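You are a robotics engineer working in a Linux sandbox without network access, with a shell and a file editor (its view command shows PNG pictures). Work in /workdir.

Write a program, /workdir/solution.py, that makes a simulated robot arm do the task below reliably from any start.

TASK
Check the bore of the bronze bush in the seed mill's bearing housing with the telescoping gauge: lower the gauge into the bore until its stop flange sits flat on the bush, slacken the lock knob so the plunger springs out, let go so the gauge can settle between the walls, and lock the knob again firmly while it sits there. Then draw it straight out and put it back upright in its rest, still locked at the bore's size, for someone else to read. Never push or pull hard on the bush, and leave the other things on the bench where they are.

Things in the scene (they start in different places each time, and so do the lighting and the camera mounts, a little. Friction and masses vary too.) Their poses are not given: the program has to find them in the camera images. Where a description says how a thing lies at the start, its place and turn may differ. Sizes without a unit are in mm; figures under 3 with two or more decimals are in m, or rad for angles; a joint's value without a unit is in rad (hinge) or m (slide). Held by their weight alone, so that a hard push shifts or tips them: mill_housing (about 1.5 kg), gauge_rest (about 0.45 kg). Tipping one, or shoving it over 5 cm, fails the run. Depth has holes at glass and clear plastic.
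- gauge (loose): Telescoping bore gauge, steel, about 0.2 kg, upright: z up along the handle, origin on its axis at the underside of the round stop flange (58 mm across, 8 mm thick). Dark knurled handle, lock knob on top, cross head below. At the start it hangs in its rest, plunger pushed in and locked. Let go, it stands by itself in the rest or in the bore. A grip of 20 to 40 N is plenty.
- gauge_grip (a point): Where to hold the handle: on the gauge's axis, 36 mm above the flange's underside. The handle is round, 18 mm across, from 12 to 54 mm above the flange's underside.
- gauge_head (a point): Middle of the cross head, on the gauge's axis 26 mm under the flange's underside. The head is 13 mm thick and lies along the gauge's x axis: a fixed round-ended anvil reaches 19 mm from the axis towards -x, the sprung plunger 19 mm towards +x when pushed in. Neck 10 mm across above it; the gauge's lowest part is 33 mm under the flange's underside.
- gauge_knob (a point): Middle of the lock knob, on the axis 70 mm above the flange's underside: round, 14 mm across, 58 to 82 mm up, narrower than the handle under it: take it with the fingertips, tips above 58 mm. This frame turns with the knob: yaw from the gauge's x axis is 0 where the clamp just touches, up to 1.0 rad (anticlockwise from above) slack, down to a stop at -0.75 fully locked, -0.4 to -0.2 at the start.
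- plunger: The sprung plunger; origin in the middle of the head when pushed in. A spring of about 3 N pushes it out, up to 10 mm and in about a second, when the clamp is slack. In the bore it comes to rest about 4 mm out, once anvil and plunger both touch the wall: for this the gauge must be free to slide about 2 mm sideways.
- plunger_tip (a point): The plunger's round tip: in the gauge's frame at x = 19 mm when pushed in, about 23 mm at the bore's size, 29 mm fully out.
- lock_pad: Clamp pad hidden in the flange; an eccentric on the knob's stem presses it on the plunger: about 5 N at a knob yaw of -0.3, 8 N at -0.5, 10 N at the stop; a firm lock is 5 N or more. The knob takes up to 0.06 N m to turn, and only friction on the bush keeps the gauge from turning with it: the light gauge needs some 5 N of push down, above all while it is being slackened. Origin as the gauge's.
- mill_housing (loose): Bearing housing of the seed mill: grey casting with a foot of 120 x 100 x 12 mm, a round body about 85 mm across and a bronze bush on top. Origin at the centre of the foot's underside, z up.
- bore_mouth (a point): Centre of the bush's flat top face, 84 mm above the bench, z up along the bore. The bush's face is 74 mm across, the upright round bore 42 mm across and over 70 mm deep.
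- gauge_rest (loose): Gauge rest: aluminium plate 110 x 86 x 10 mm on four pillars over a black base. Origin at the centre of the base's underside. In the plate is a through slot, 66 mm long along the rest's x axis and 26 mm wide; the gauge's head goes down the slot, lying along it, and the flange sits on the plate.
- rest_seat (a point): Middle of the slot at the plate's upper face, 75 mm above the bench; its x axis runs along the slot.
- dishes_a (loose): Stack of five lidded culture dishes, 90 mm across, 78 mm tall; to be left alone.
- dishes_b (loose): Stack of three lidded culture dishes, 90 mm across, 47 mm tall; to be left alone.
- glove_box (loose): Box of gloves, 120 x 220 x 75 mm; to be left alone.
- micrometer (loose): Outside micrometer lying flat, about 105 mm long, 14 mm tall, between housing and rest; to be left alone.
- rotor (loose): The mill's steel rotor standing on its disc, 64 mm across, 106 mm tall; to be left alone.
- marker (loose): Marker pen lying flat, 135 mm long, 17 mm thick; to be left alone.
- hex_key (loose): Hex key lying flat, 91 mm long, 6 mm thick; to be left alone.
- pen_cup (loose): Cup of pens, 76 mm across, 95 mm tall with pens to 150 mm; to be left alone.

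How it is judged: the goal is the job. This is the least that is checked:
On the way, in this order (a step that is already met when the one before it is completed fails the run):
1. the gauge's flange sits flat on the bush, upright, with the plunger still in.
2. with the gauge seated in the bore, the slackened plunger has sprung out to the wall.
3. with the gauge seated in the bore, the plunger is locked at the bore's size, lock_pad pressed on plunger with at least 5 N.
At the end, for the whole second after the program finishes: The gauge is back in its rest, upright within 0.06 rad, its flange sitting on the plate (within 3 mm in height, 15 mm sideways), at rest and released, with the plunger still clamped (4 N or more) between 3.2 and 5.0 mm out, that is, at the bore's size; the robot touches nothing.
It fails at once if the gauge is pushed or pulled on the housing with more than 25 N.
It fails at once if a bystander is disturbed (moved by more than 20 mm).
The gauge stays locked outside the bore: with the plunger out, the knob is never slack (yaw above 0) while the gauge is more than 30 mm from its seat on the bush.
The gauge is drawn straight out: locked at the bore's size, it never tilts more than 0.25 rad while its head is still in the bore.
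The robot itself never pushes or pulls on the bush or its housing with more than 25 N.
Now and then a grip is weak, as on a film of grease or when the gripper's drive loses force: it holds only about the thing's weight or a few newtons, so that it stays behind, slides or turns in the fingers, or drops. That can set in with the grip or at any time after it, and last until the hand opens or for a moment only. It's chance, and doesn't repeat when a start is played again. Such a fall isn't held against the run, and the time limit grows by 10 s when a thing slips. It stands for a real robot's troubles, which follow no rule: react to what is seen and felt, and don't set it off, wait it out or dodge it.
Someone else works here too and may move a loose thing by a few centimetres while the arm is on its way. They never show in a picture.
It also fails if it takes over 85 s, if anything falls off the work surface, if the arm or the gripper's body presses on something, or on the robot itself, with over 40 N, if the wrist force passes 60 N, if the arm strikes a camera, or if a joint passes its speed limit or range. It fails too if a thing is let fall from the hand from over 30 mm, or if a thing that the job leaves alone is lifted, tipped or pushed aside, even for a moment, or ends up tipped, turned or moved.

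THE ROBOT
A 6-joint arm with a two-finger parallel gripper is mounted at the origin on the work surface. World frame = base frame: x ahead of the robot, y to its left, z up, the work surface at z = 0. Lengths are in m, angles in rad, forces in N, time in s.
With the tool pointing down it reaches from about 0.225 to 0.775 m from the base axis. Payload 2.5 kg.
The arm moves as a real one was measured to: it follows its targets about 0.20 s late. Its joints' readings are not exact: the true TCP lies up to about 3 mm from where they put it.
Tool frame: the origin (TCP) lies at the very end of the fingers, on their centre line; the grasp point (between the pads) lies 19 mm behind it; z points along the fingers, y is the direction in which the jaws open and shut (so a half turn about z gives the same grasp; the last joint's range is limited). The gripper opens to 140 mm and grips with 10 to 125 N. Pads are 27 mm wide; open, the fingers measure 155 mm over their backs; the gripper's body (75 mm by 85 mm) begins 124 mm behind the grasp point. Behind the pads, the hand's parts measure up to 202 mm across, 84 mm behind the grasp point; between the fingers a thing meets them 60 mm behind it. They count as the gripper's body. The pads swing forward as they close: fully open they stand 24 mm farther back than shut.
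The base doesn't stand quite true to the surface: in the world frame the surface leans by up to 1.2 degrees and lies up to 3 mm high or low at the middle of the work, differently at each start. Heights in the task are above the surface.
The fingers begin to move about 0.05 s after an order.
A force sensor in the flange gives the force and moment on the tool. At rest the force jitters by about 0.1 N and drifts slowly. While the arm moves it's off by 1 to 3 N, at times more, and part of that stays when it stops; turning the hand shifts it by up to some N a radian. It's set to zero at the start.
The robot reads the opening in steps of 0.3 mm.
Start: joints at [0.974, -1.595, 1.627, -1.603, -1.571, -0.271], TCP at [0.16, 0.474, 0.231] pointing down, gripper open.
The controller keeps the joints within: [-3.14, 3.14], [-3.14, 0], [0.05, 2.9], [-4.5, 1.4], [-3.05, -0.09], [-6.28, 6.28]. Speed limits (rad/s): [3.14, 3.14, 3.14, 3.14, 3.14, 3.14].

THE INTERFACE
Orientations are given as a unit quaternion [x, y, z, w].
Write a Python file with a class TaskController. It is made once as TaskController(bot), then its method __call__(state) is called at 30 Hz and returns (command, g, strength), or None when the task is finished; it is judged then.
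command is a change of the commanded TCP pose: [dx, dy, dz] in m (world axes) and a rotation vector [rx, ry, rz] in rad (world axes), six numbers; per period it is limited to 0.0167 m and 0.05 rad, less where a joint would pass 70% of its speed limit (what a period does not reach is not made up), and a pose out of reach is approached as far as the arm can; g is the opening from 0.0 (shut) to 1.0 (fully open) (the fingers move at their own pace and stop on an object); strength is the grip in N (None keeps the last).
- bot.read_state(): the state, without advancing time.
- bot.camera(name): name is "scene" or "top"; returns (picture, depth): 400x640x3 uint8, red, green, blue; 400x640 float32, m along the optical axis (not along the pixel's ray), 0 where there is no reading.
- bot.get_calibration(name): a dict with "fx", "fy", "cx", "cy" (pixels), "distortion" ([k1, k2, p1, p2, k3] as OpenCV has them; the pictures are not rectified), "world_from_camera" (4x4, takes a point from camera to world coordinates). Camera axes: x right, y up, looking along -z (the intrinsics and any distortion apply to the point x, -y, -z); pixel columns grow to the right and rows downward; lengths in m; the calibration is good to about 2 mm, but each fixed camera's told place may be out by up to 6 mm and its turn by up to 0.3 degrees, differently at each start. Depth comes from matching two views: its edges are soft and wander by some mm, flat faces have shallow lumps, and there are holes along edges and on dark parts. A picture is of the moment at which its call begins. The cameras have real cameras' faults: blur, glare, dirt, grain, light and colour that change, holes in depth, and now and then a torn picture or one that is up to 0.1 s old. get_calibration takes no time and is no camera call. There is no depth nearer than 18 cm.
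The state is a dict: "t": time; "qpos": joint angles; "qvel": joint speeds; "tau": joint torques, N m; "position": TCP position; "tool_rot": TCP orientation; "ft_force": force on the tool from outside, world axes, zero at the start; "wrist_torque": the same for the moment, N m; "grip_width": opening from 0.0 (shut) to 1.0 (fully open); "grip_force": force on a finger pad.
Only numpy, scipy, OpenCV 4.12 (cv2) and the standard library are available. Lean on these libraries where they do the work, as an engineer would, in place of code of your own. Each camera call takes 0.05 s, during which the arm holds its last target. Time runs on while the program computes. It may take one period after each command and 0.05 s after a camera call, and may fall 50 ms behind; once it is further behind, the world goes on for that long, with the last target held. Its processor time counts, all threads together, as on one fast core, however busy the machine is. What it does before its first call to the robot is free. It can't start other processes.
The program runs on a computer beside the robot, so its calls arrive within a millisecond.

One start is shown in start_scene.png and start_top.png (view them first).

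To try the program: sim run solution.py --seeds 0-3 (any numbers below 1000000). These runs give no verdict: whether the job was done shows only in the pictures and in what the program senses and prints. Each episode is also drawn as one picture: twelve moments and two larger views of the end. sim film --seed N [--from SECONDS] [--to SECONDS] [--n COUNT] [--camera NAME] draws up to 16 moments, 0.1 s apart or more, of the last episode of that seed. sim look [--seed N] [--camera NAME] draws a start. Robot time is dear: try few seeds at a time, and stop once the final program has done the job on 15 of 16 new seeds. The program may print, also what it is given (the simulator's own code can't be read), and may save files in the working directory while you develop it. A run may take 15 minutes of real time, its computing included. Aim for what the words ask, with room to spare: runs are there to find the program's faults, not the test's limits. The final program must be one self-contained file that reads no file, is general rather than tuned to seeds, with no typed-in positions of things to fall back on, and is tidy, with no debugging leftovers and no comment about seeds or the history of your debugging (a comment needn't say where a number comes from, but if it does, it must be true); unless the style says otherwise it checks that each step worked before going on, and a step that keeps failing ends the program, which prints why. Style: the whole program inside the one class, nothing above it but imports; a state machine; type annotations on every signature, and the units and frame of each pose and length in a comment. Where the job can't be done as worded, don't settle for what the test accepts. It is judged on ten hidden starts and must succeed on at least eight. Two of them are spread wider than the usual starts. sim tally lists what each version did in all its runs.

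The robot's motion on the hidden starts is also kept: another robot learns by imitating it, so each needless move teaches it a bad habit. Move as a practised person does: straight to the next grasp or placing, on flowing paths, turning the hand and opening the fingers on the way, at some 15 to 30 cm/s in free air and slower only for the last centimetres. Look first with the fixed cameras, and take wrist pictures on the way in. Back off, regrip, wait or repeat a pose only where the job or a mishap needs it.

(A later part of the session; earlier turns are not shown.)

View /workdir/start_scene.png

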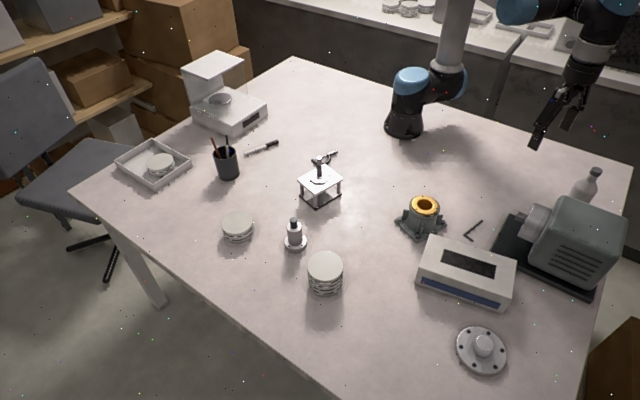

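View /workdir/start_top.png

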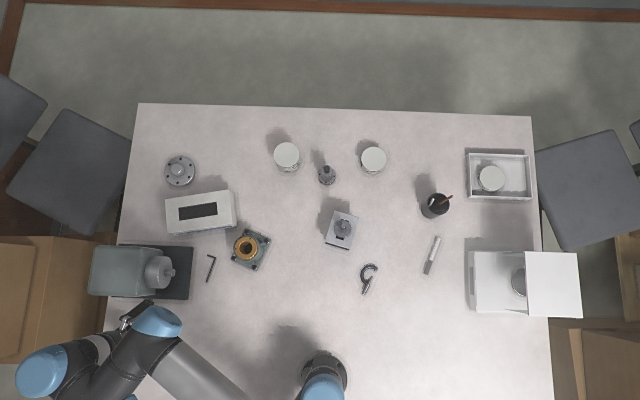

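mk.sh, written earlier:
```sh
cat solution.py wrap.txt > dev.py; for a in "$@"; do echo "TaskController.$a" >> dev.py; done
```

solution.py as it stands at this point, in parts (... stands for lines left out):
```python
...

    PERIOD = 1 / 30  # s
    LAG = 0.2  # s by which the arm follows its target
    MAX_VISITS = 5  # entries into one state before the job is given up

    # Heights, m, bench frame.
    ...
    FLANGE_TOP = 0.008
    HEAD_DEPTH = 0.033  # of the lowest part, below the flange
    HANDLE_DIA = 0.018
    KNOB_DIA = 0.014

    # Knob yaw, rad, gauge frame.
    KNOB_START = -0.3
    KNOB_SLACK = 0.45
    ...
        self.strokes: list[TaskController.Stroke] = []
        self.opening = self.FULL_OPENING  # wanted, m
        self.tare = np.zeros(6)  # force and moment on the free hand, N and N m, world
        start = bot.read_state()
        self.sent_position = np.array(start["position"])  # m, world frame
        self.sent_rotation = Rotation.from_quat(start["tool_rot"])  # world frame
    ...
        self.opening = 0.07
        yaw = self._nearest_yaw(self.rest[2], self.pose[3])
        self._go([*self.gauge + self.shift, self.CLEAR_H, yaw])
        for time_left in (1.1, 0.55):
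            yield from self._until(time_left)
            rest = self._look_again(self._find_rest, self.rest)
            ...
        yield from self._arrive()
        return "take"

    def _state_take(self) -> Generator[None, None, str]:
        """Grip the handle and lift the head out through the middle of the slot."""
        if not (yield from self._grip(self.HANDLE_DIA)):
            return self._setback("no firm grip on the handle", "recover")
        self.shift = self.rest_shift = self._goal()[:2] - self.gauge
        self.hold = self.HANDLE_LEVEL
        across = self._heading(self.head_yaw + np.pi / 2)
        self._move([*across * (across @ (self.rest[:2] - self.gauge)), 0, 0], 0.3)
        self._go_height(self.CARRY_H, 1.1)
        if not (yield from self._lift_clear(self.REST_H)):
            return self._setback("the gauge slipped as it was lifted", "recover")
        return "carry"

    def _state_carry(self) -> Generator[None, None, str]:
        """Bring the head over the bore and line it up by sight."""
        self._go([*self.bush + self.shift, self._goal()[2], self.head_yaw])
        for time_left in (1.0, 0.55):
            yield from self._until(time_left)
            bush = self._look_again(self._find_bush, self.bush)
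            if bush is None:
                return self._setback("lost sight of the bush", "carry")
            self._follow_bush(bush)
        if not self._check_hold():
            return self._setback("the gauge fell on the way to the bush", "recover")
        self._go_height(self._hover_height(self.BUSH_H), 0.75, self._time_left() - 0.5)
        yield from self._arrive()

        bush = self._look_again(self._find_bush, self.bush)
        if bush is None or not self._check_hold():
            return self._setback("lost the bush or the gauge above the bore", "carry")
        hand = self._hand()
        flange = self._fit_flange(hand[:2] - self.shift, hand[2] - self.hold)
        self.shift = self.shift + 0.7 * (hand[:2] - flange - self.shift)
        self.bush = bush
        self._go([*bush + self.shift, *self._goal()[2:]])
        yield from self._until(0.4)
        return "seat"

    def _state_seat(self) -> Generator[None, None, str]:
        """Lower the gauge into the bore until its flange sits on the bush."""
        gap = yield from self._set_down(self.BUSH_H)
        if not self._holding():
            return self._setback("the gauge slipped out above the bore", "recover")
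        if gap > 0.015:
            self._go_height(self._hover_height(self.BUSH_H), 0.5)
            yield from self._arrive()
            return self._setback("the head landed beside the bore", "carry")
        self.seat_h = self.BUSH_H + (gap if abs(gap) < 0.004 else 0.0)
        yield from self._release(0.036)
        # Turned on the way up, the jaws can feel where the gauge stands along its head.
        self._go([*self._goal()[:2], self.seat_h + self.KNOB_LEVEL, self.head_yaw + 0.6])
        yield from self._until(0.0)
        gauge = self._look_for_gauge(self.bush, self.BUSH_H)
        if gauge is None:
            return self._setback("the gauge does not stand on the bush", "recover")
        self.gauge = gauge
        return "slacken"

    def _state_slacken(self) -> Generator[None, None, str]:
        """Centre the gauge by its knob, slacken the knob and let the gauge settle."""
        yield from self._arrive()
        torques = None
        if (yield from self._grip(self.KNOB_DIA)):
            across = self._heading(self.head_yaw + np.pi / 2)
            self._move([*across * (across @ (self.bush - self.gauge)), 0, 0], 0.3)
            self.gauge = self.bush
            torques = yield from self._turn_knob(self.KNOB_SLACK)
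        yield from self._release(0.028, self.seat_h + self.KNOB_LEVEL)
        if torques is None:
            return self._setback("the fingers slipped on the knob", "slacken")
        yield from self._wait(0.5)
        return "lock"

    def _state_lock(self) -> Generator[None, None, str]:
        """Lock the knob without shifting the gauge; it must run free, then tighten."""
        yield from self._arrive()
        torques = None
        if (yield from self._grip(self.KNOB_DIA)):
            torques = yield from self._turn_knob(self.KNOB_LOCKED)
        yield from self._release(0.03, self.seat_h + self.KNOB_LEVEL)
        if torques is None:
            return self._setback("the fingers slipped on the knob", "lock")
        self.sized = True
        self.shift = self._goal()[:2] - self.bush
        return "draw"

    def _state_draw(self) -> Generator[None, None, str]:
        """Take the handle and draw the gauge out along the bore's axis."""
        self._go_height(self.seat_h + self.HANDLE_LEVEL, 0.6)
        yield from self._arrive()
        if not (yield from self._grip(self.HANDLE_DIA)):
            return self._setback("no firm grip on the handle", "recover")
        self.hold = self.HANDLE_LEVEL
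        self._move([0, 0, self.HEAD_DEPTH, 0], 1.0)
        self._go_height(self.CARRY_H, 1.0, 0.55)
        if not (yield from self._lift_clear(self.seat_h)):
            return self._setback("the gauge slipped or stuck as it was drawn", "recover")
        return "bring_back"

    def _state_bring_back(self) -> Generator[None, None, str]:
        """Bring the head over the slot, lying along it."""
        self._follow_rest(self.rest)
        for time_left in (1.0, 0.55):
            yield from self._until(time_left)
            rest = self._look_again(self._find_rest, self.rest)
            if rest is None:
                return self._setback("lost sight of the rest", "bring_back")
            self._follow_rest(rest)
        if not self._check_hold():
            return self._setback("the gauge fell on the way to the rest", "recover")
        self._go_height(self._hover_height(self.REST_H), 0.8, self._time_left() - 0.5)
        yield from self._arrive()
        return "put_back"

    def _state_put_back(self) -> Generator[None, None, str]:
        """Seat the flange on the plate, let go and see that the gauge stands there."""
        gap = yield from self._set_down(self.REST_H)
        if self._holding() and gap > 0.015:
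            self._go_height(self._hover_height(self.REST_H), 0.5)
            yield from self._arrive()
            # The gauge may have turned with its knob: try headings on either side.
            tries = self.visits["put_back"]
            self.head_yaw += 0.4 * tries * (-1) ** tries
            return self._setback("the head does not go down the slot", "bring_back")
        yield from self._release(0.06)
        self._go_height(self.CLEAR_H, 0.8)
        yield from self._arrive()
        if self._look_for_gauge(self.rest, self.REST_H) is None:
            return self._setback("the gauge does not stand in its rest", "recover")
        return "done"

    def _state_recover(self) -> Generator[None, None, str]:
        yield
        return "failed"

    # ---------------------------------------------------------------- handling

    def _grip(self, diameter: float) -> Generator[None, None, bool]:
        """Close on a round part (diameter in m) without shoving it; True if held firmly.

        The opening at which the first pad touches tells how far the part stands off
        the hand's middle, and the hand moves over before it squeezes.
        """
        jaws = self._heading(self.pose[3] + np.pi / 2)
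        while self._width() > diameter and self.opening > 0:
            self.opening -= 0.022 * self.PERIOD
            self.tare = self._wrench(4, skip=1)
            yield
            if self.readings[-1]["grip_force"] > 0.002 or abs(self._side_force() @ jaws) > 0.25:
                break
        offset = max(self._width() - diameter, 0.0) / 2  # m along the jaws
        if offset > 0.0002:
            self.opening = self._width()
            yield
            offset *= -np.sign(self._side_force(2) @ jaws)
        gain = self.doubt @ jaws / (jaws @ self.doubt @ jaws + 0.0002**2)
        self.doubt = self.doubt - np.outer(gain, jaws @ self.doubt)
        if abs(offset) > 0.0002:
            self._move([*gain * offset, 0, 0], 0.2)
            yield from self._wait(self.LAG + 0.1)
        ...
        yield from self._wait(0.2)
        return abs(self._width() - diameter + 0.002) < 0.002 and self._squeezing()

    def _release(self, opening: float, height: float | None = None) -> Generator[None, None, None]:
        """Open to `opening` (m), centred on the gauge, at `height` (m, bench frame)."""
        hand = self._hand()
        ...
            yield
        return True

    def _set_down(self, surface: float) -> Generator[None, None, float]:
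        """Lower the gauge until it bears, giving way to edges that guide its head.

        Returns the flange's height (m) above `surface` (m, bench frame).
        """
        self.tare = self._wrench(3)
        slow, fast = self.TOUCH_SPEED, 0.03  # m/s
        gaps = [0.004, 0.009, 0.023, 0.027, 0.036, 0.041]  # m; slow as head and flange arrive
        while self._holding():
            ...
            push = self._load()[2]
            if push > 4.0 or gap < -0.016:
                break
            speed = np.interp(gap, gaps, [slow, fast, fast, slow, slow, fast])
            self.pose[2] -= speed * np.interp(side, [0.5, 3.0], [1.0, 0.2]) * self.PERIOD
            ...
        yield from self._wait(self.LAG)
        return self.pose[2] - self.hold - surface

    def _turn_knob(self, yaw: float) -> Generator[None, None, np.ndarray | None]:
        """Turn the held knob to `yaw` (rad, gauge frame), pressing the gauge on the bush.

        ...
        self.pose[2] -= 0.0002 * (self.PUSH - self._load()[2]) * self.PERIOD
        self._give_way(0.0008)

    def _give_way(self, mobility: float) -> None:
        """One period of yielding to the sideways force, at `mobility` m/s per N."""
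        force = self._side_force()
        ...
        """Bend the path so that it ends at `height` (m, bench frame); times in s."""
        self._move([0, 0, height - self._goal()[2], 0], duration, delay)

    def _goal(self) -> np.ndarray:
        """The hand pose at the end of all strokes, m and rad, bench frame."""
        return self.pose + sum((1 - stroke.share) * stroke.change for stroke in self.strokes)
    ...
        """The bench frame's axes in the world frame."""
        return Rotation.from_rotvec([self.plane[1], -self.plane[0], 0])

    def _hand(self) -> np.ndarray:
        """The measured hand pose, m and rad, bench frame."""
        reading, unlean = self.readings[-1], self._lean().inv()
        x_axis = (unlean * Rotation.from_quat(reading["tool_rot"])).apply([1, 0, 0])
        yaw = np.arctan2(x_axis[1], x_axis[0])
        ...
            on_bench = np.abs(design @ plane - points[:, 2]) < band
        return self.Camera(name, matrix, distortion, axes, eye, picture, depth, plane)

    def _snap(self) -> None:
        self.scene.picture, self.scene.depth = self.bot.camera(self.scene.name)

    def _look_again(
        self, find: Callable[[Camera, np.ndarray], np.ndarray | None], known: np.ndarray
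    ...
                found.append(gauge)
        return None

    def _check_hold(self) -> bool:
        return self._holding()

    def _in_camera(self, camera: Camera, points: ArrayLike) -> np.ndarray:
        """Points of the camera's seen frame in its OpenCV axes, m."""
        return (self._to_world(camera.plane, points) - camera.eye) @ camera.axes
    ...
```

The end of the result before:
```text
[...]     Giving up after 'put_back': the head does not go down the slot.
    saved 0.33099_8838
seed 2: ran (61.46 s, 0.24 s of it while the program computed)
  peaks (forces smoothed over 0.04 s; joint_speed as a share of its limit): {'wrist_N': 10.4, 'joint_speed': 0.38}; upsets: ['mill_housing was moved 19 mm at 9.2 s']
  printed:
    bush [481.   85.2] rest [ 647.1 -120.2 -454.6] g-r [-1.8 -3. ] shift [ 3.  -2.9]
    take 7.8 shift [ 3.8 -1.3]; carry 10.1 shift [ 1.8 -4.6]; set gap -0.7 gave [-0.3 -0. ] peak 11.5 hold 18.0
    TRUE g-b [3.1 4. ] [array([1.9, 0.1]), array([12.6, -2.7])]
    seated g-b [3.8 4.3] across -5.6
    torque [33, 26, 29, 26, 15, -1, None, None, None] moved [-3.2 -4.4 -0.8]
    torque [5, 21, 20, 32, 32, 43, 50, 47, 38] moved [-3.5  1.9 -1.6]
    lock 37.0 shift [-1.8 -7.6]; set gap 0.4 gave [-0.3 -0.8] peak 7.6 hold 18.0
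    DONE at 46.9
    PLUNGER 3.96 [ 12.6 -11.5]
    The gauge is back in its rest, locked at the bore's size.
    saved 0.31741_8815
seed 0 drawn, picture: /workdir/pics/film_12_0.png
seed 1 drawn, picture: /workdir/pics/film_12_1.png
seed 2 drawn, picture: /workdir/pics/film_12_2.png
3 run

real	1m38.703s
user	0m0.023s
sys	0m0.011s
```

```bash
cd /workdir; ls data; python3 pl.py data/r_0.32830_8794.pkl 25 42 a.png; python3 pl.py data/r_0.33099_8838.pkl 3 20 b.png; python3 pl.py data/r_0.33099_8838.pkl 31 52 c.png
cat > sh.py <<'E'
import pickle,sys,numpy as np,cv2
from types import SimpleNamespace as NS
from solution import TaskController as T
def ctl(p):
    t=T.__new__(T);t.scene=T.Camera(**p['cam'])
    for k in('bush','rest','gauge','shift','hold'):setattr(t,k,p[k])
    return t
def tile(p,c=None,E=None,n=40,z=4):
    t=ctl(p);c=np.r_[p['hand'][:2]-p['shift'],.11] if c is None else c
    o=t._project(t.scene,c[None])[0].astype(int)-n
    im=cv2.resize(cv2.getRectSubPix(t.scene.picture,(2*n,2*n),(o+n-.5).tolist())[...,::-1],None,fx=z,fy=z,interpolation=cv2.INTER_CUBIC)
    if E is not None:
        for u in (t._project(t.scene,np.concatenate(E).mean(1))-o+.5)*z-.5: cv2.circle(im,np.round(u).astype(int).tolist(),1,(0,255,0),-1)
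    cv2.putText(im,'%s %.1f'%(p['tag'],p['t']),(3,14),0,.5,(0,0,255));return im
def sheet(T,out,w=6):
    T=T+[T[0]*0]*(-len(T)%w);cv2.imwrite(out,np.vstack([np.hstack(T[i:i+w]) for i in range(0,len(T),w)]))
if __name__=='__main__':
    log,pics,tq=pickle.load(open(sys.argv[1],'rb'))
    sheet([tile(p,E=ctl(p)._flange_edges(p['hand'][:2]-p['shift'],p['hand'][2]-p['hold'])) for p in pics[:int(sys.argv[3])]],sys.argv[2])
E
python3 sh.py data/r_0.33099_8838.pkl d.png 18
```

View /workdir/a.png

View /workdir/c.png

View /workdir/d.png

```text
e_0.31012.pkl
g_0.31012.pkl
g_0.31741.pkl
g_0.32078.pkl
g_0.32611.pkl
g_0.32830.pkl
g_0.33099.pkl
r_0.31741_8815.pkl
r_0.32830_8794.pkl
r_0.33099_8838.pkl
```

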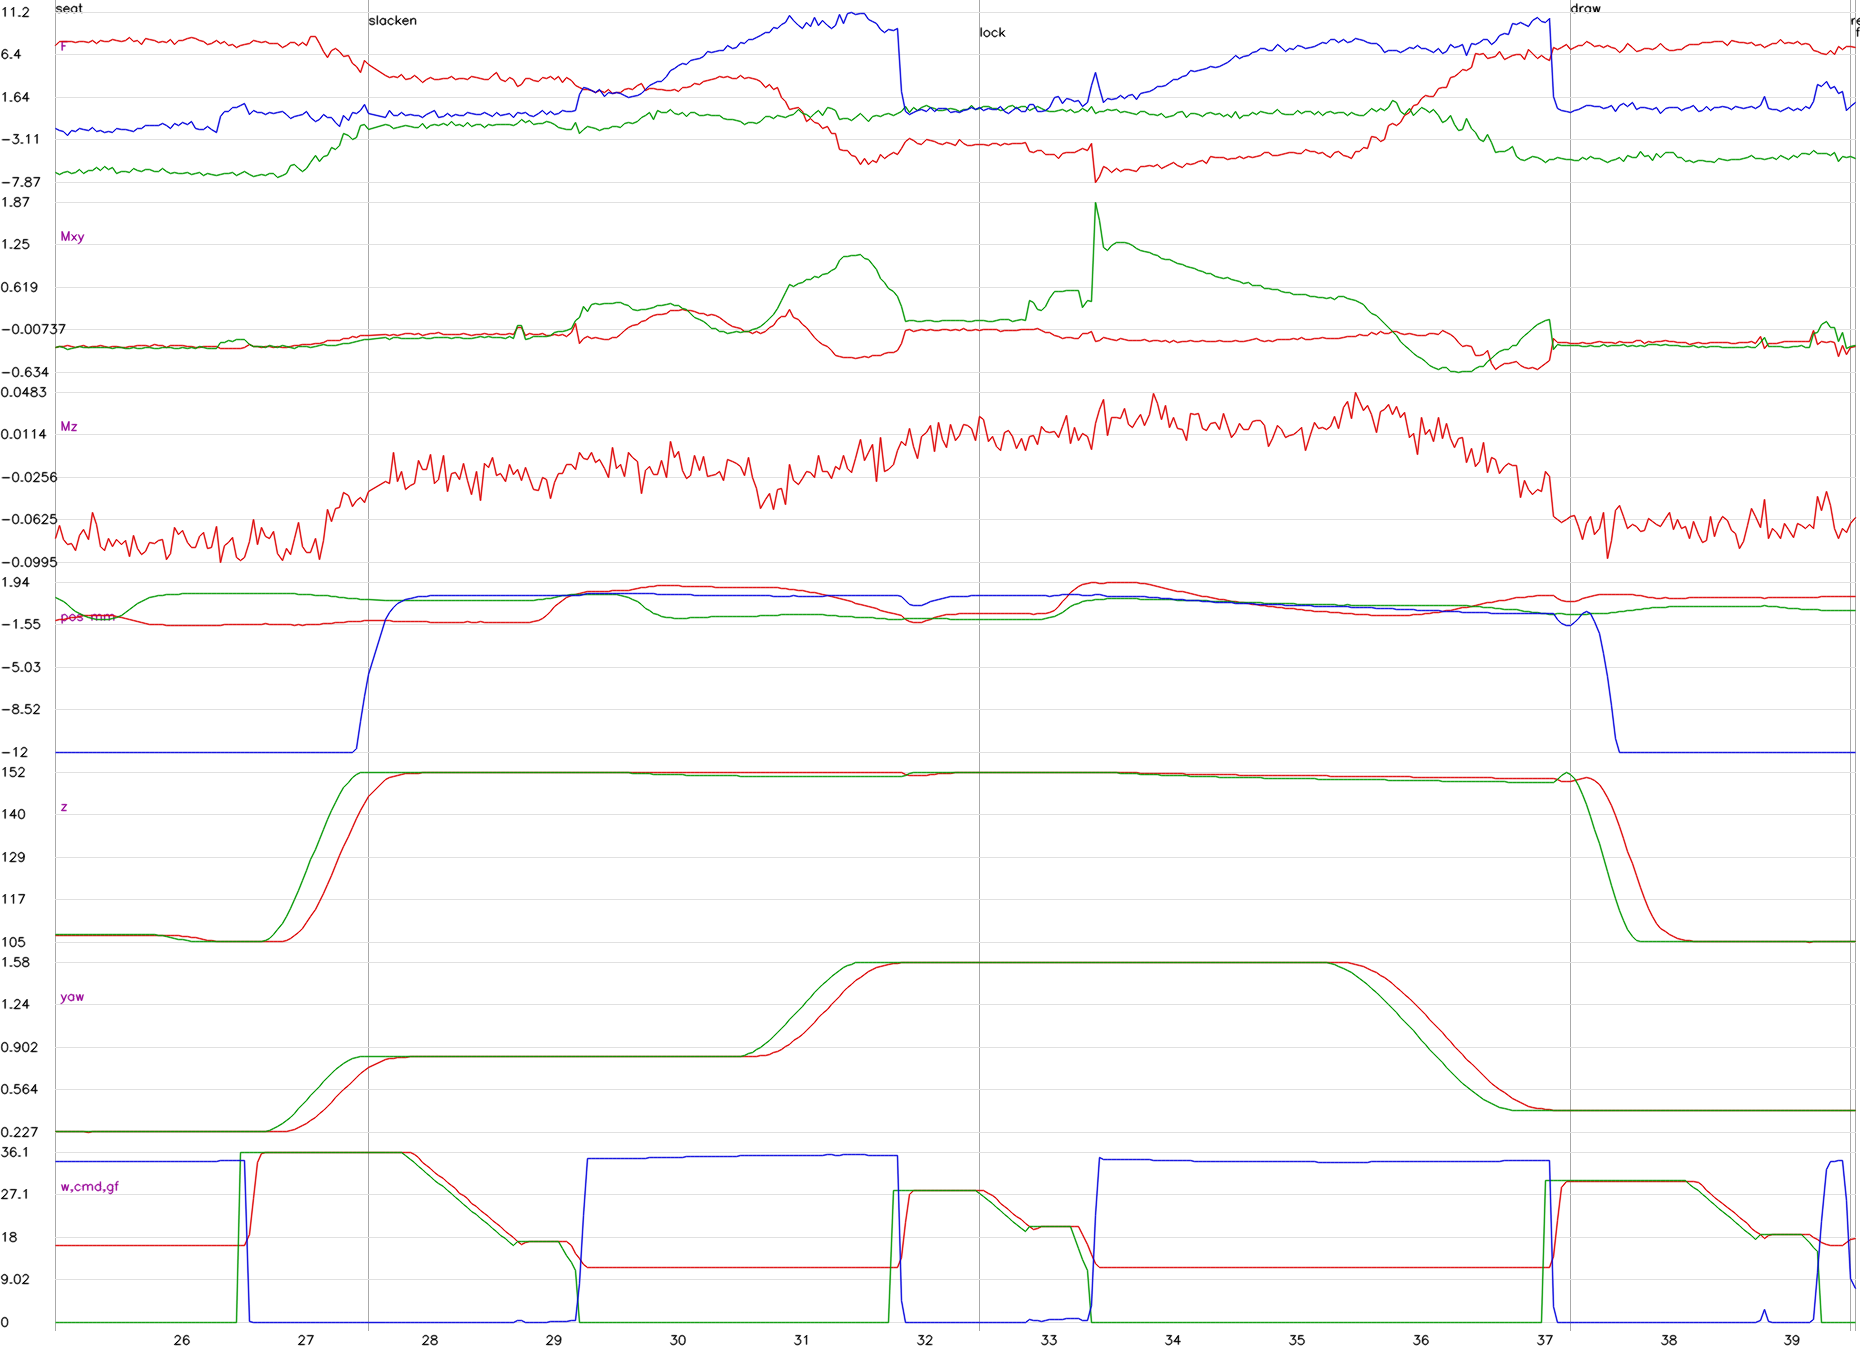

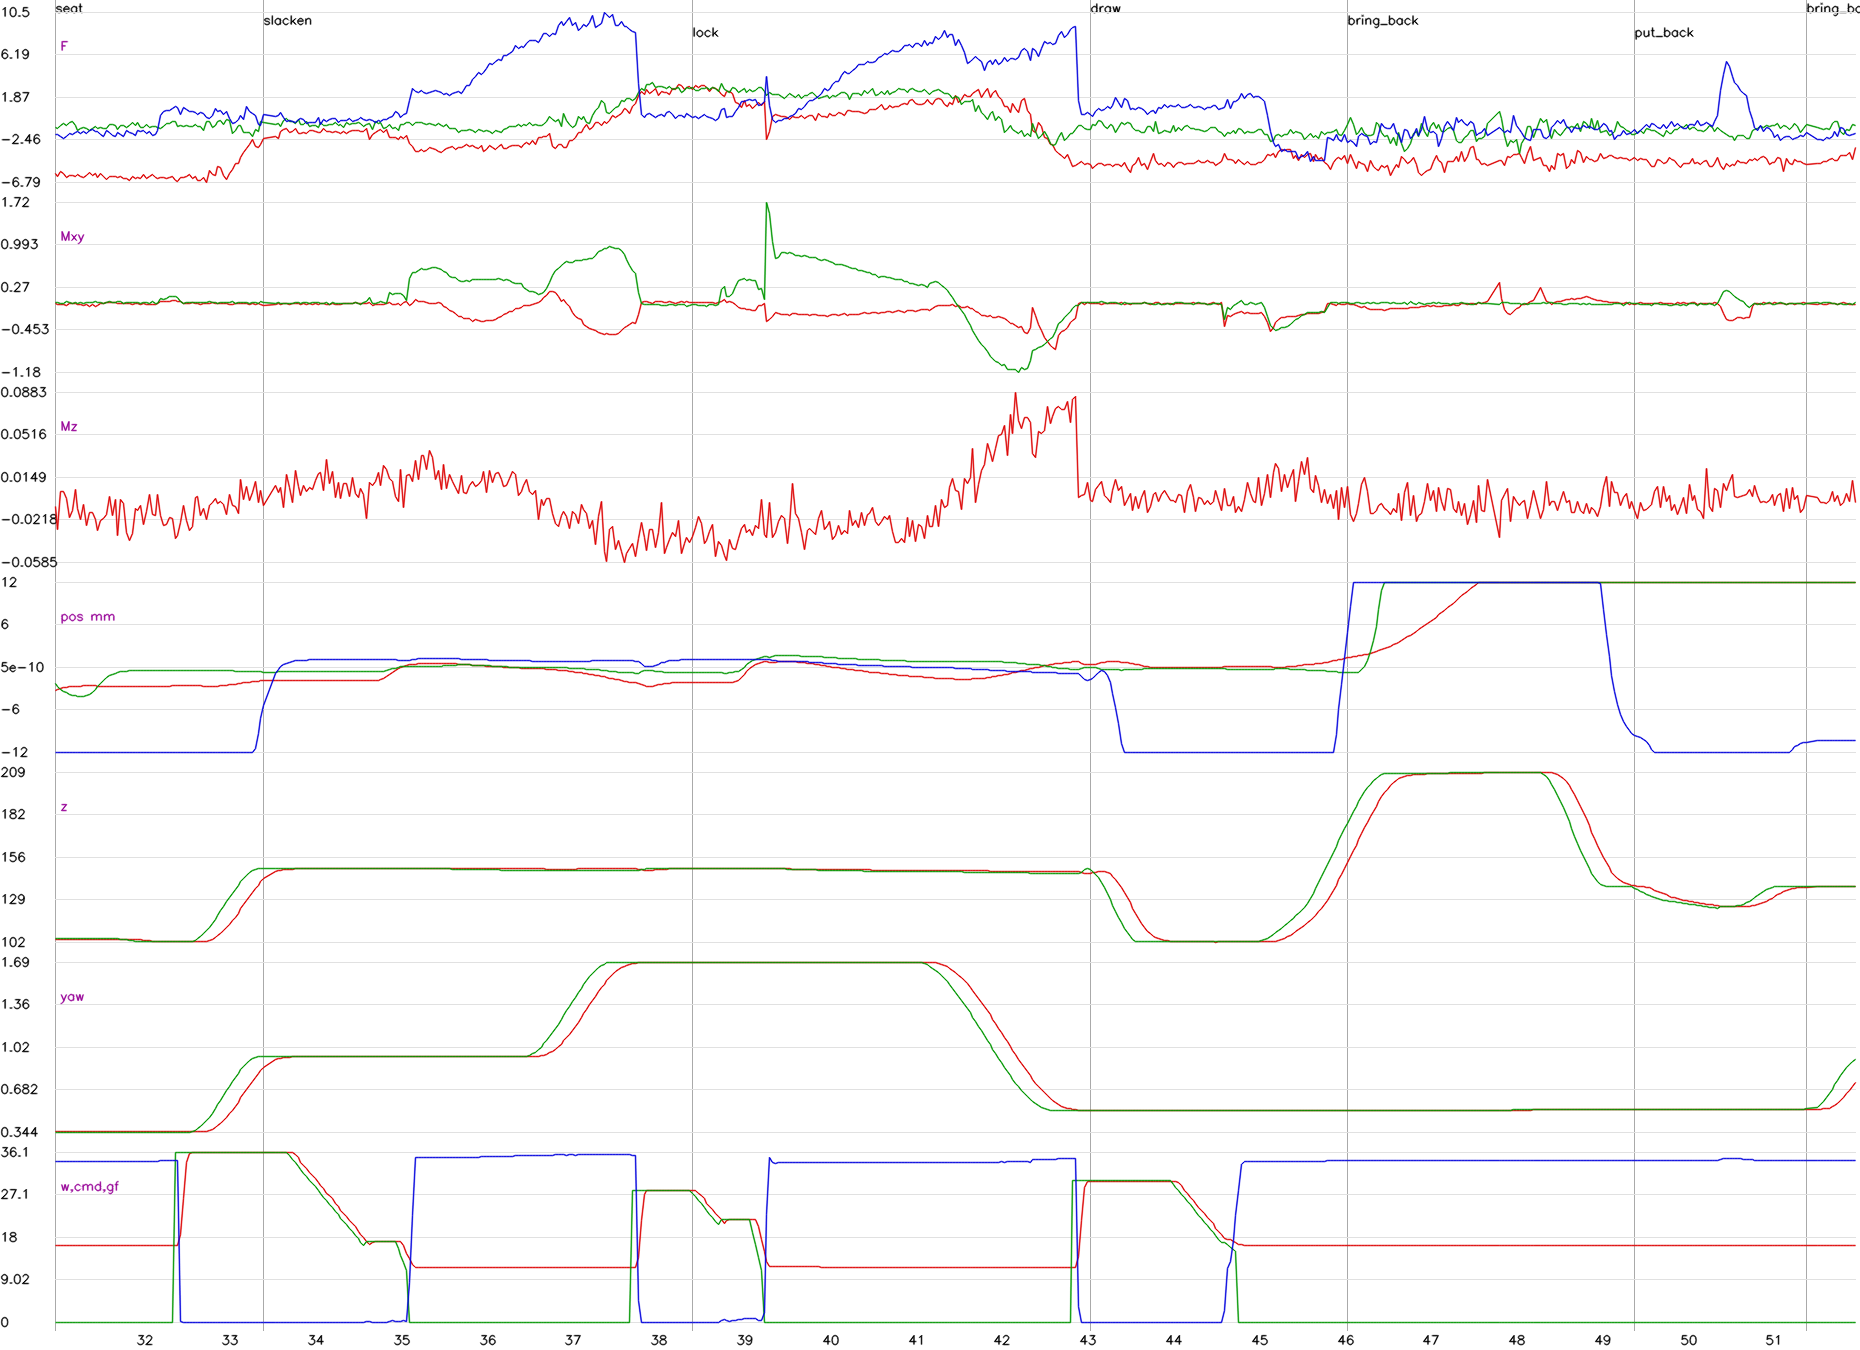

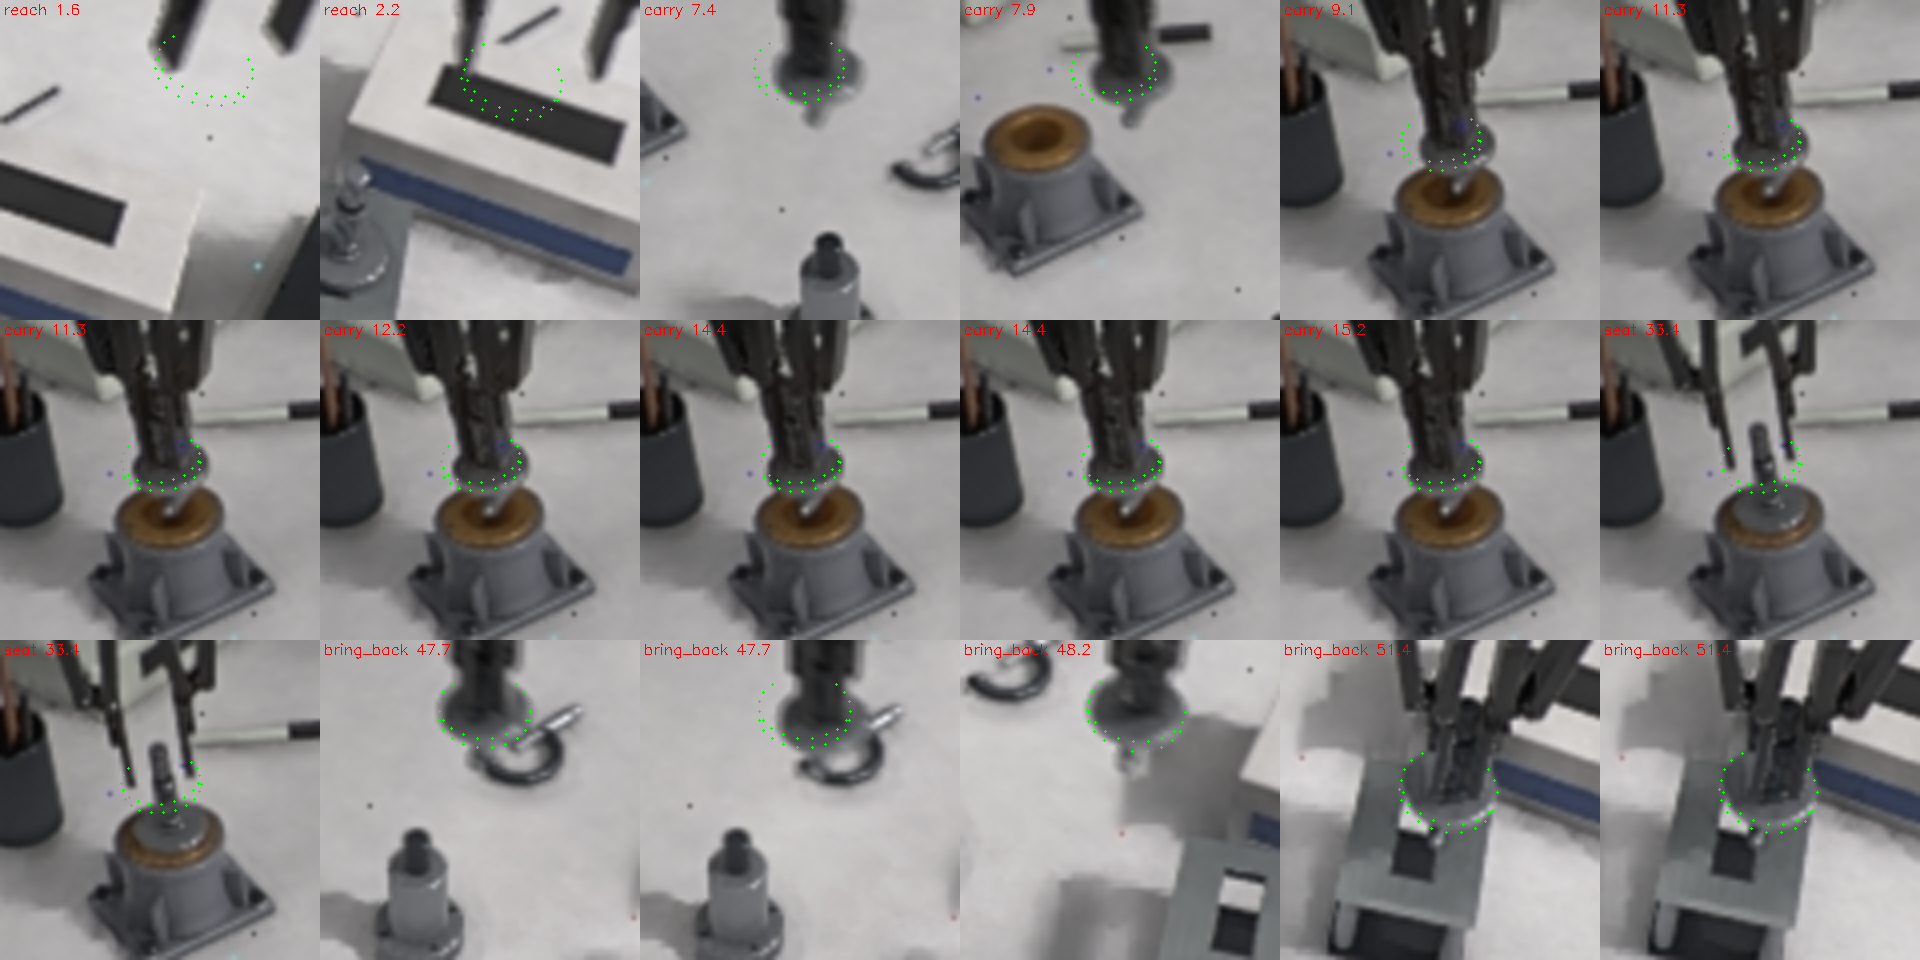

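```bash
cd /workdir; cat > ed.py <<'E'
class Ed:
    def __init__(s,f='solution.py'): s.f=f;s.t=open(f).read()
    def r(s,a,b,n=1):
        assert s.t.count(a)==n,(s.t.count(a),a); s.t=s.t.replace(a,b)
    def between(s,a,b,new):
        i=s.t.index(a);j=s.t.index(b,i);s.t=s.t[:i]+new+s.t[j:]
    def save(s): open(s.f,'w').write(s.t)
E
python3 - <<'E'
from ed import Ed
e=Ed()
e.r("offset *= -np.sign(","offset *= np.sign(")
e.between("    def _state_take(","    # ---------------------------------------------------------------- handling",'''    def _state_take(self) -> Generator[None, None, str]:
        """Grip the handle and lift the head out through the middle of the slot."""
        if not (yield from self._grip(self.HANDLE_DIA)):
            retry = "take" if self._holding() else "recover"
            yield from self._release(0.03)
            return self._setback("no firm grip on the handle", retry)
        self.shift = self.rest_shift = self._goal()[:2] - self.gauge
        self.hold = self.HANDLE_LEVEL
        across = self._heading(self.head_yaw + np.pi / 2)
        to_middle = across * (across @ (self.rest[:2] - self.gauge))
        self.gauge = self.gauge + to_middle
        self._move([*to_middle, 0, 0], 0.3)
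        self._go_height(self.CARRY_H, 1.1, 0.05)
        if not (yield from self._lift_clear(self.REST_H)):
            return self._setback("the gauge slipped as it was lifted", "recover")
        return "carry"

    def _state_carry(self) -> Generator[None, None, str]:
        """Bring the head over the bore and line it up by sight."""
        self._follow_bush(self.bush)
        for time_left in self.LOOKS:
            yield from self._until(time_left)
            bush = self._look_again(self._find_bush, self.bush)
            if bush is None:
                return self._setback("lost sight of the bush", "carry")
            self._follow_bush(bush)
        if not (yield from self._hover(self.BUSH_H)):
            return self._setback("the gauge fell on the way to the bush", "recover")

        bush = self._look_again(self._find_bush, self.bush)
        if bush is None or not self._hangs_as_taken():
            return self._setback("the bush or the gauge is not where it was", "carry")
        hand = self._hand()
        flange = self._fit_flange(hand[:2] - self.shift, hand[2] - self.hold)
        self.shift = self.shift + 0.7 * (hand[:2] - flange - self.shift)
        self._follow_bush(bush)
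        yield from self._until(0.4)
        return "seat"

    def _state_seat(self) -> Generator[None, None, str]:
        """Lower the gauge into the bore until its flange sits on the bush, and let go."""
        gap = yield from self._set_down(self.BUSH_H)
        if not self._holding():
            return self._setback("the gauge slipped out above the bore", "recover")
        if gap > self.SEATED_GAP:
            self._go_height(self._hover_height(self.BUSH_H), 0.5)
            yield from self._arrive()
            return self._setback("the head landed beside the bore", "carry")
        self.seat_h = self.BUSH_H + (gap if abs(gap) < 0.004 else 0.0)
        self.tares = {self.pose[3]: self.tare}
        yield from self._release(0.036)
        return "to_knob"

    def _state_to_knob(self) -> Generator[None, None, str]:
        """Bring the fingertips to the knob and see where the gauge sits on the bush."""
        # Turned on the way, the jaws can feel where the gauge stands along its head.
        self._go([*self._goal()[:2], self.seat_h + self.KNOB_LEVEL, self.head_yaw + 0.6])
        yield from self._until(0.0)
        gauge = self._look_for_gauge(self.bush, self.BUSH_H)
        if gauge is None:
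            return self._setback("the gauge does not stand on the bush", "recover")
        self.gauge = gauge
        return "slacken"

    def _state_slacken(self) -> Generator[None, None, str]:
        """Centre the gauge by its knob, slacken the knob and let the gauge settle."""
        turned = yield from self._grip_knob()
        if turned:
            across = self._heading(self.head_yaw + np.pi / 2)
            self._move([*across * (across @ (self.bush - self.gauge)), 0, 0], 0.3)
            self.gauge = self.bush
            turned = yield from self._turn_knob(self.KNOB_SLACK)
        yield from self._release(0.028)
        if not turned:
            return self._setback("the fingers slipped on the knob", "slacken")
        yield from self._wait(0.4)
        return "lock"

    def _state_lock(self) -> Generator[None, None, str]:
        """Lock the knob without shifting the settled gauge."""
        along = self._heading(self.head_yaw)
        self.doubt = self.doubt + np.outer(along, along) * 0.0015**2
        turned = (yield from self._grip_knob()) and (yield from self._turn_knob(self.KNOB_LOCKED))
        yield from self._release(0.03)
        if not turned:
            return self._setback("the fingers slipped on the knob", "lock")
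        self.sized = True
        self.shift = self._goal()[:2] - self.bush
        return "draw"

    def _state_draw(self) -> Generator[None, None, str]:
        """Take the handle and draw the gauge out along the bore's axis."""
        self._go([*self._goal()[:2], self.seat_h + self.HANDLE_LEVEL, self.head_yaw])
        yield from self._arrive()
        if not (yield from self._grip(self.HANDLE_DIA)):
            retry = "draw" if self._holding() else "recover"
            yield from self._release(0.03)
            return self._setback("no firm grip on the handle", retry)
        self.hold = self.HANDLE_LEVEL
        self._move([0, 0, self.HEAD_DEPTH, 0], 1.0)
        self._go_height(self.CARRY_H, 1.0, 0.55)
        if not (yield from self._lift_clear(self.seat_h)):
            return self._setback("the gauge slipped or stuck as it was drawn", "recover")
        return "bring_back"

    def _state_bring_back(self) -> Generator[None, None, str]:
        """Bring the head over the slot, lying along it."""
        self._follow_rest(self.rest)
        for time_left in self.LOOKS:
            yield from self._until(time_left)
            rest = self._look_again(self._find_rest, self.rest)
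            if rest is None:
                return self._setback("lost sight of the rest", "bring_back")
            self._follow_rest(rest)
        if not (yield from self._hover(self.REST_H)):
            return self._setback("the gauge fell on the way to the rest", "recover")
        rest = self._look_again(self._find_rest, self.rest)
        if rest is not None:
            self._follow_rest(rest)
        yield from self._until(0.2)
        return "put_back"

    def _state_put_back(self) -> Generator[None, None, str]:
        """Seat the flange on the plate, let go and see that the gauge stands there."""
        gap = yield from self._set_down(self.REST_H)
        if self._holding() and gap > self.SEATED_GAP:
            self._go_height(self._hover_height(self.REST_H), 0.5)
            yield from self._arrive()
            # The gauge may have turned with its knob: try headings on either side.
            tries = self.visits["put_back"]
            self.head_yaw += 0.4 * tries * (-1) ** tries
            return self._setback("the head does not go down the slot", "bring_back")
        yield from self._release(0.06)
        self._go_height(self.CLEAR_H, 0.8)
        yield from self._arrive()
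        if self._look_for_gauge(self.rest, self.REST_H) is None:
            return self._setback("the gauge does not stand in its rest", "recover")
        return "done"

    def _state_recover(self) -> Generator[None, None, str]:
        """With the hand empty and clear, see where the gauge is and go on from there."""
        yield from self._release(0.05)
        self._go_height(max(self.CLEAR_H, self.pose[2]), 0.7)
        yield from self._arrive()
        rest = self._look_again(self._find_rest, self.rest)
        gauge = None if rest is None else self._look_for_gauge(rest, self.REST_H)
        if gauge is not None:
            self.rest, self.gauge = rest, gauge
            return "done" if self.sized else "reach"
        gauge = self._look_for_gauge(self.bush, self.BUSH_H)
        if gauge is not None:
            self.doubt = self.doubt + np.eye(2) * 0.001**2
            self._go([*gauge + self.shift, self.pose[2], self.head_yaw])
            yield from self._until(0.3)
            return "draw" if self.sized else "to_knob"
        return self._setback("the gauge stands neither in its rest nor in the bore", "failed")

''')
e.r("for time_left in (1.1, 0.55):","for time_left in self.LOOKS:")
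e.r("    MAX_VISITS = 5","    LOOKS = (1.05, 0.55)  # s before the end of a journey at which its goal is looked at\n    MAX_VISITS = 5")
e.r("    KNOB_DIA = 0.014\n","    KNOB_DIA = 0.014\n    SEATED_GAP = 0.015  # stopped higher than this over its seat, the gauge is on its head\n")
e.r("        start = bot.read_state()","        self.tares: dict[float, np.ndarray] = {}  # the same over the bush, by hand yaw\n        self.hand_in_picture = np.zeros(4)  # pose at the last picture, m and rad, bench frame\n        start = bot.read_state()")
e.between("    def _release(","    def _set_down(",'''    def _grip_knob(self) -> Generator[None, None, bool]:
        """Take the knob with the fingertips; True if held firmly."""
        self._go_height(self.seat_h + self.KNOB_LEVEL, 0.1)
        yield from self._arrive()
        held = yield from self._grip(self.KNOB_DIA)
        self.tares[self.pose[3]] = self.tare
        return held

    def _release(self, opening: float) -> Generator[None, None, None]:
        """Open to `opening` (m) and stay where the load had bent the arm to."""
        self.opening = opening
        self.doubt = self.doubt + np.eye(2) * 0.0004**2
        self._halt()
        yield from self._wait(0.15)

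    def _lift_clear(self, surface: float) -> Generator[None, None, bool]:
        """Watch the lift off `surface` (m, bench frame); True if the gauge came along.

        A gauge that slips or sticks is set down again if it will go.
        """
        while self.pose[2] < surface + self.hold + 0.07:
            if self._width() < self.KNOB_DIA or not self._squeezing() or self._load()[2] < -12:
                self._halt()
                yield from self._measure_hold()
                gap = yield from self._set_down(surface)
                if gap < self.SEATED_GAP or not self._holding():
                    return False
                self._go_height(self.CARRY_H + self.hold - self.HANDLE_LEVEL, 1.0)
                yield from self._until(0.4)
                break
            self._give_way(0.0008)
            yield
        return True

    def _hover(self, surface: float) -> Generator[None, None, bool]:
        """End the journey with the head just over `surface` (m, bench frame); True if the
        gauge is still held."""
        if not self._hangs_as_taken():
            yield from self._measure_hold()
        if self._holding():
            self._go_height(self._hover_height(surface), 0.8, self._time_left() - 0.5)
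        yield from self._arrive()
        self.tare = self._wrench(3)
        return self._holding()

    def _measure_hold(self) -> Generator[None, None, None]:
        """Come to rest and see how far the gauge has slid in the fingers."""
        yield from self._wait(self.LAG)
        yield from self._arrive()
        holds = []
        for _ in range(3):
            self._snap()
            holds.append(self._seen_hold())
        holds = [hold for hold in holds if hold is not None]
        if holds and abs(np.median(holds) - self.hold) > 0.003:
            self.hold = float(np.median(holds))

''')
e.r("""        self.tare = self._wrench(3)
        slow, fast""","        slow, fast")
e.between("    def _turn_knob(","    def _give_way(",'''    def _turn_knob(self, yaw: float) -> Generator[None, None, bool]:
        """Turn the held knob to `yaw` (rad, gauge frame), pressing the gauge on the bush.

        False if the grip is weak: fingers that cannot keep up the push cannot turn the
        knob either.
        """
        lowest = self._hand()[2] - 0.002  # m, bench frame
        yield from self._until(0.0)
        for _ in self._wait(3.0):
            if self._load(2)[2] > 0.7 * self.PUSH or self._hand()[2] < lowest:
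                break
            self._press()
            yield
        knob_from_hand = self.knob - self._hand()[3]
        duration = max(1.5 * abs(yaw - self.knob) / self.TURN_SPEED, 0.5)
        self._move([0, 0, 0, yaw - self.knob], duration)
        for _ in self._wait(duration + self.LAG):
            hand = self._hand()
            if self._load()[2] < 0.45 * self.PUSH or hand[2] < lowest or not self._squeezing():
                return False
            self.knob = knob_from_hand + hand[3]
            self._press()
            yield
        return True

    def _press(self) -> None:
        """One period of pushing down with PUSH and with no force sideways."""
        # The moment's zero changes with the hand's yaw.
        yaws, yaw = sorted(self.tares), self._hand()[3]
        moments = np.array([self.tares[each][3:] for each in yaws]).T
        self.tare = np.r_[self.tare[:3], [np.interp(yaw, yaws, moment) for moment in moments]]
        self.pose[2] -= 0.00025 * (self.PUSH - self._load()[2]) * self.PERIOD
        self._give_way(0.001)

''')
e.r('''    def _goal(self)''','''    def _halt(self) -> None:
        """Drop all strokes and hold the pose the hand has now."""
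        self.strokes.clear()
        self.pose = self._hand()

    def _goal(self)''')
e.r('''    def _hand(self) -> np.ndarray:
        """The measured hand pose, m and rad, bench frame."""
        reading, unlean = self.readings[-1], self._lean().inv()''','''    def _hand(self, reading: dict[str, Any] | None = None) -> np.ndarray:
        """The hand pose in `reading` (by default the latest), m and rad, bench frame."""
        reading, unlean = reading or self.readings[-1], self._lean().inv()''')
e.r('''    def _snap(self) -> None:
''','''    def _snap(self) -> None:
        self.hand_in_picture = self._hand(self.bot.read_state())
''')
e.between("    def _check_hold(","    def _in_camera(",'''    def _seen_hold(self) -> float | None:
        """How far (m) the flange's underside hangs below the TCP in the last picture."""
        axis, tips = self.hand_in_picture[:2] - self.shift, self.hand_in_picture[2]
        points = self._surface_points(self.scene, axis, 0.09, tips - 0.04)
        outward = points[:, :2] - axis
        on_rim = ((np.abs(np.linalg.norm(outward, axis=1) - 0.023) < 0.005)
                  & (outward @ self._towards_camera(axis) > 0))
        drops = np.sort(tips - points[on_rim, 2])
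        drops = drops[(drops > 0.0) & (drops < 0.08)]
        # The flange's top is the highest dense layer of points under the fingertips.
        neighbours = np.sum(np.abs(drops - drops[:, None]) < 0.003, axis=1)
        if not np.any(neighbours >= 12):
            return None
        first = drops[np.argmax(neighbours >= 12)]
        return float(np.median(drops[np.abs(drops - first - 0.002) < 0.005])) + self.FLANGE_TOP

    def _hangs_as_taken(self) -> bool:
        hold = self._seen_hold()
        return hold is not None and abs(hold - self.hold) < 0.007

    def _surface_points(
        self, camera: Camera, middle: ArrayLike, half: ArrayLike, height: float
    ) -> np.ndarray:
        """The surface points [x, y, h] seen through a plan view; m, the camera's seen frame."""
        cells, _, rise = self._plan_view(camera, middle, half, height)
        cells, rise = cells[np.isfinite(rise)], rise[np.isfinite(rise)]
        slope = (camera.eye[:2] - cells) / (camera.eye[2] - height)
        return np.c_[cells + slope * rise[:, None], height + rise]

''')
e.save()
w=Ed('wrap.txt')
w.between("    def _turn_knob","    def probe",'''    def _turn_knob(s,y):
        p=s._hand();n=len(s.log);k0=s.knob;r=yield from super()._turn_knob(y)
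        L=s.log[n:]
        if len(L)>5:
            M=np.array([s._lean().inv().apply(l['wrist_torque']-l['tare'][3:]) for l in L]);K=np.array([l['knob'] for l in L]);mv=abs(K-k0)>.01
            F=np.array([l['ft_force'][2]-l['tare'][2] for l in L])
            if mv.any(): print('turn',r,[int(-np.sign(y)*1e3*M[m,2].mean()) for k in np.arange(.4,-.81,-.15) if (m:=mv&(abs(K-k)<.075)).any()],'moved',(s._hand()-p)[:3]*1e3,'side %.1f Fz %.1f..%.1f'%(np.linalg.norm(M[:,:2],axis=1).max()/.26,F[mv].min(),F.max()))
        return r
    def _grip(s,d):
        p=s._goal();r=yield from super()._grip(d);print('grip',(s._goal()-p)[:2]*1e3,end=' ');return r
    def _seen_hold(s):
        h=super()._seen_hold();print('hold',h and round(h*1e3,1),end=' ');return h
''')
w.r("tare=s.tare.copy()","tare=s.tare.copy(),knob=s.knob")
w.r("hand=s._hand(),","hand=s.hand_in_picture,")
w.r("if s.state=='seat': print('seated","if s.state=='to_knob': print('seated")
w.save()
E
cat > t1.py <<'E'
from sh import *
import glob
for f in sorted(glob.glob('data/r_*.pkl')):
    log,pics,tq=pickle.load(open(f,'rb'));o=[]
    for p in pics:
        if p['tag'] in('carry','bring_back'):
            t=ctl(p);t.hand_in_picture=p['hand'];h=t._seen_hold();o.append((p['tag'][0],round(p['t'],1),h and round(h*1e3,1)))
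    print(f,o)
E
python3 t1.py; sh mk.sh; sim run dev.py --seeds 0-1
```

```text
data/r_0.31741_8815.pkl [('c', 8.1, 13.4), ('c', 8.6, 14.5), ('c', 9.8, 13.7), ('c', 9.8, 13.9), ('b', 40.3, 20.4), ('b', 40.8, 19.9)]
data/r_0.32830_8794.pkl [('c', 8.2, 17.0), ('c', 8.7, 18.4), ('c', 9.8, 15.9)]
data/r_0.33099_8838.pkl [('c', 7.4, 18.2), ('c', 7.9, 12.6), ('c', 9.1, 11.7), ('c', 11.3, 11.5), ('c', 11.3, 12.2), ('c', 12.2, 11.5), ('c', 14.4, 12.9), ('c', 14.4, 14.2), ('c', 15.2, 13.8), ('b', 47.7, 11.2), ('b', 47.7, 12.4), ('b', 48.2, 19.0), ('b', 51.4, 18.4), ('b', 51.4, 17.7), ('b', 54.5, 14.0), ('b', 55.0, 15.5), ('b', 58.6, 13.3), ('b', 59.0, 14.8), ('b', 63.1, 12.8), ('b', 63.6, 15.0)]
seed 0: ran (47.25 s, 0.22 s of it while the program computed)
  peaks (forces smoothed over 0.04 s; joint_speed as a share of its limit): {'wrist_N': 21.24, 'joint_speed': 0.34}
  printed:
    bush [604.2  86.7] rest [ 510.3 -216.7  226.8] g-r [2.  3.3] shift [ 3.6 -0.9]
    grip [ 0.9 -3.8] take 7.7 shift [ 4.5 -4.7]; hold 19.5 hold 16.8 carry 10.0 shift [ 6.7 -2.4]; set gap 0.1 gave [-0.  0.] peak 7.1 hold 18.0
    seated g-b [0.3 0.2] across 0.1
    grip [-3.4 -0.7] turn True [-14, -4, -11, 5, 7, 18] moved [-0.7 -0.  -0.2] side 2.2 Fz 7.5..11.5
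    grip [-1.2 -0.4] turn True [19, 23, 28, 26, 40, 49, 42, 46, 54] moved [ 0.2 -0.3 -0.3] side 1.7 Fz 8.1..11.4
    lock 22.7 shift [ 1.9 -3.8]; grip [0. 0.] hold 19.6 set gap 0.4 gave [0. 0.] peak 8.7 hold 18.0
    DONE at 32.9
    grip [0. 0.] PLUNGER 4.29 [ 10.  -13.7]
    The gauge is back in its rest, locked at the bore's size.
    saved 0.32830_5485
seed 1: ran (47.58 s, 0.15 s of it while the program computed)
  peaks (forces smoothed over 0.04 s; joint_speed as a share of its limit): {'wrist_N': 10.16, 'joint_speed': 0.34}
  printed:
    bush [ 565.7 -255.7] rest [587.1 253.  344. ] g-r [3.2 3.9] shift [-3.7  3.9]
    grip [ 2.2 -6. ] take 5.9 shift [-1.6 -2.1]; hold 16.5 hold 21.2 carry 9.2 shift [-1.7 -2.2]; set gap 2.2 gave [-0.  0.] peak 7.3 hold 18.0
    seated g-b [-3.2 -3.2] across -1.9
    grip [-2.5 -0.9] turn True [51, 45, 31, 23, 19, 16] moved [-1.1  1.2 -0.2] side 1.8 Fz 8.4..11.4
    grip [-1.6 -0.7] turn True [22, 28, 24, 37, 43, 40, 38, 58, 68] moved [ 0.2 -0.1 -0.2] side 1.5 Fz 8.1..10.5
    lock 21.7 shift [-6.4 -2.8]; grip [ 0.1 -0.6] hold 19.9 set gap 0.4 gave [0. 0.] peak 8.3 hold 18.0
    DONE at 33.1
    grip [0. 0.] PLUNGER 3.87 [15.6 -8.6]
    The gauge is back in its rest, locked at the bore's size.
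    saved 0.33099_5486
seed 0 drawn, picture: /workdir/pics/film_14_0.png
seed 1 drawn, picture: /workdir/pics/film_14_1.png
2 run
```

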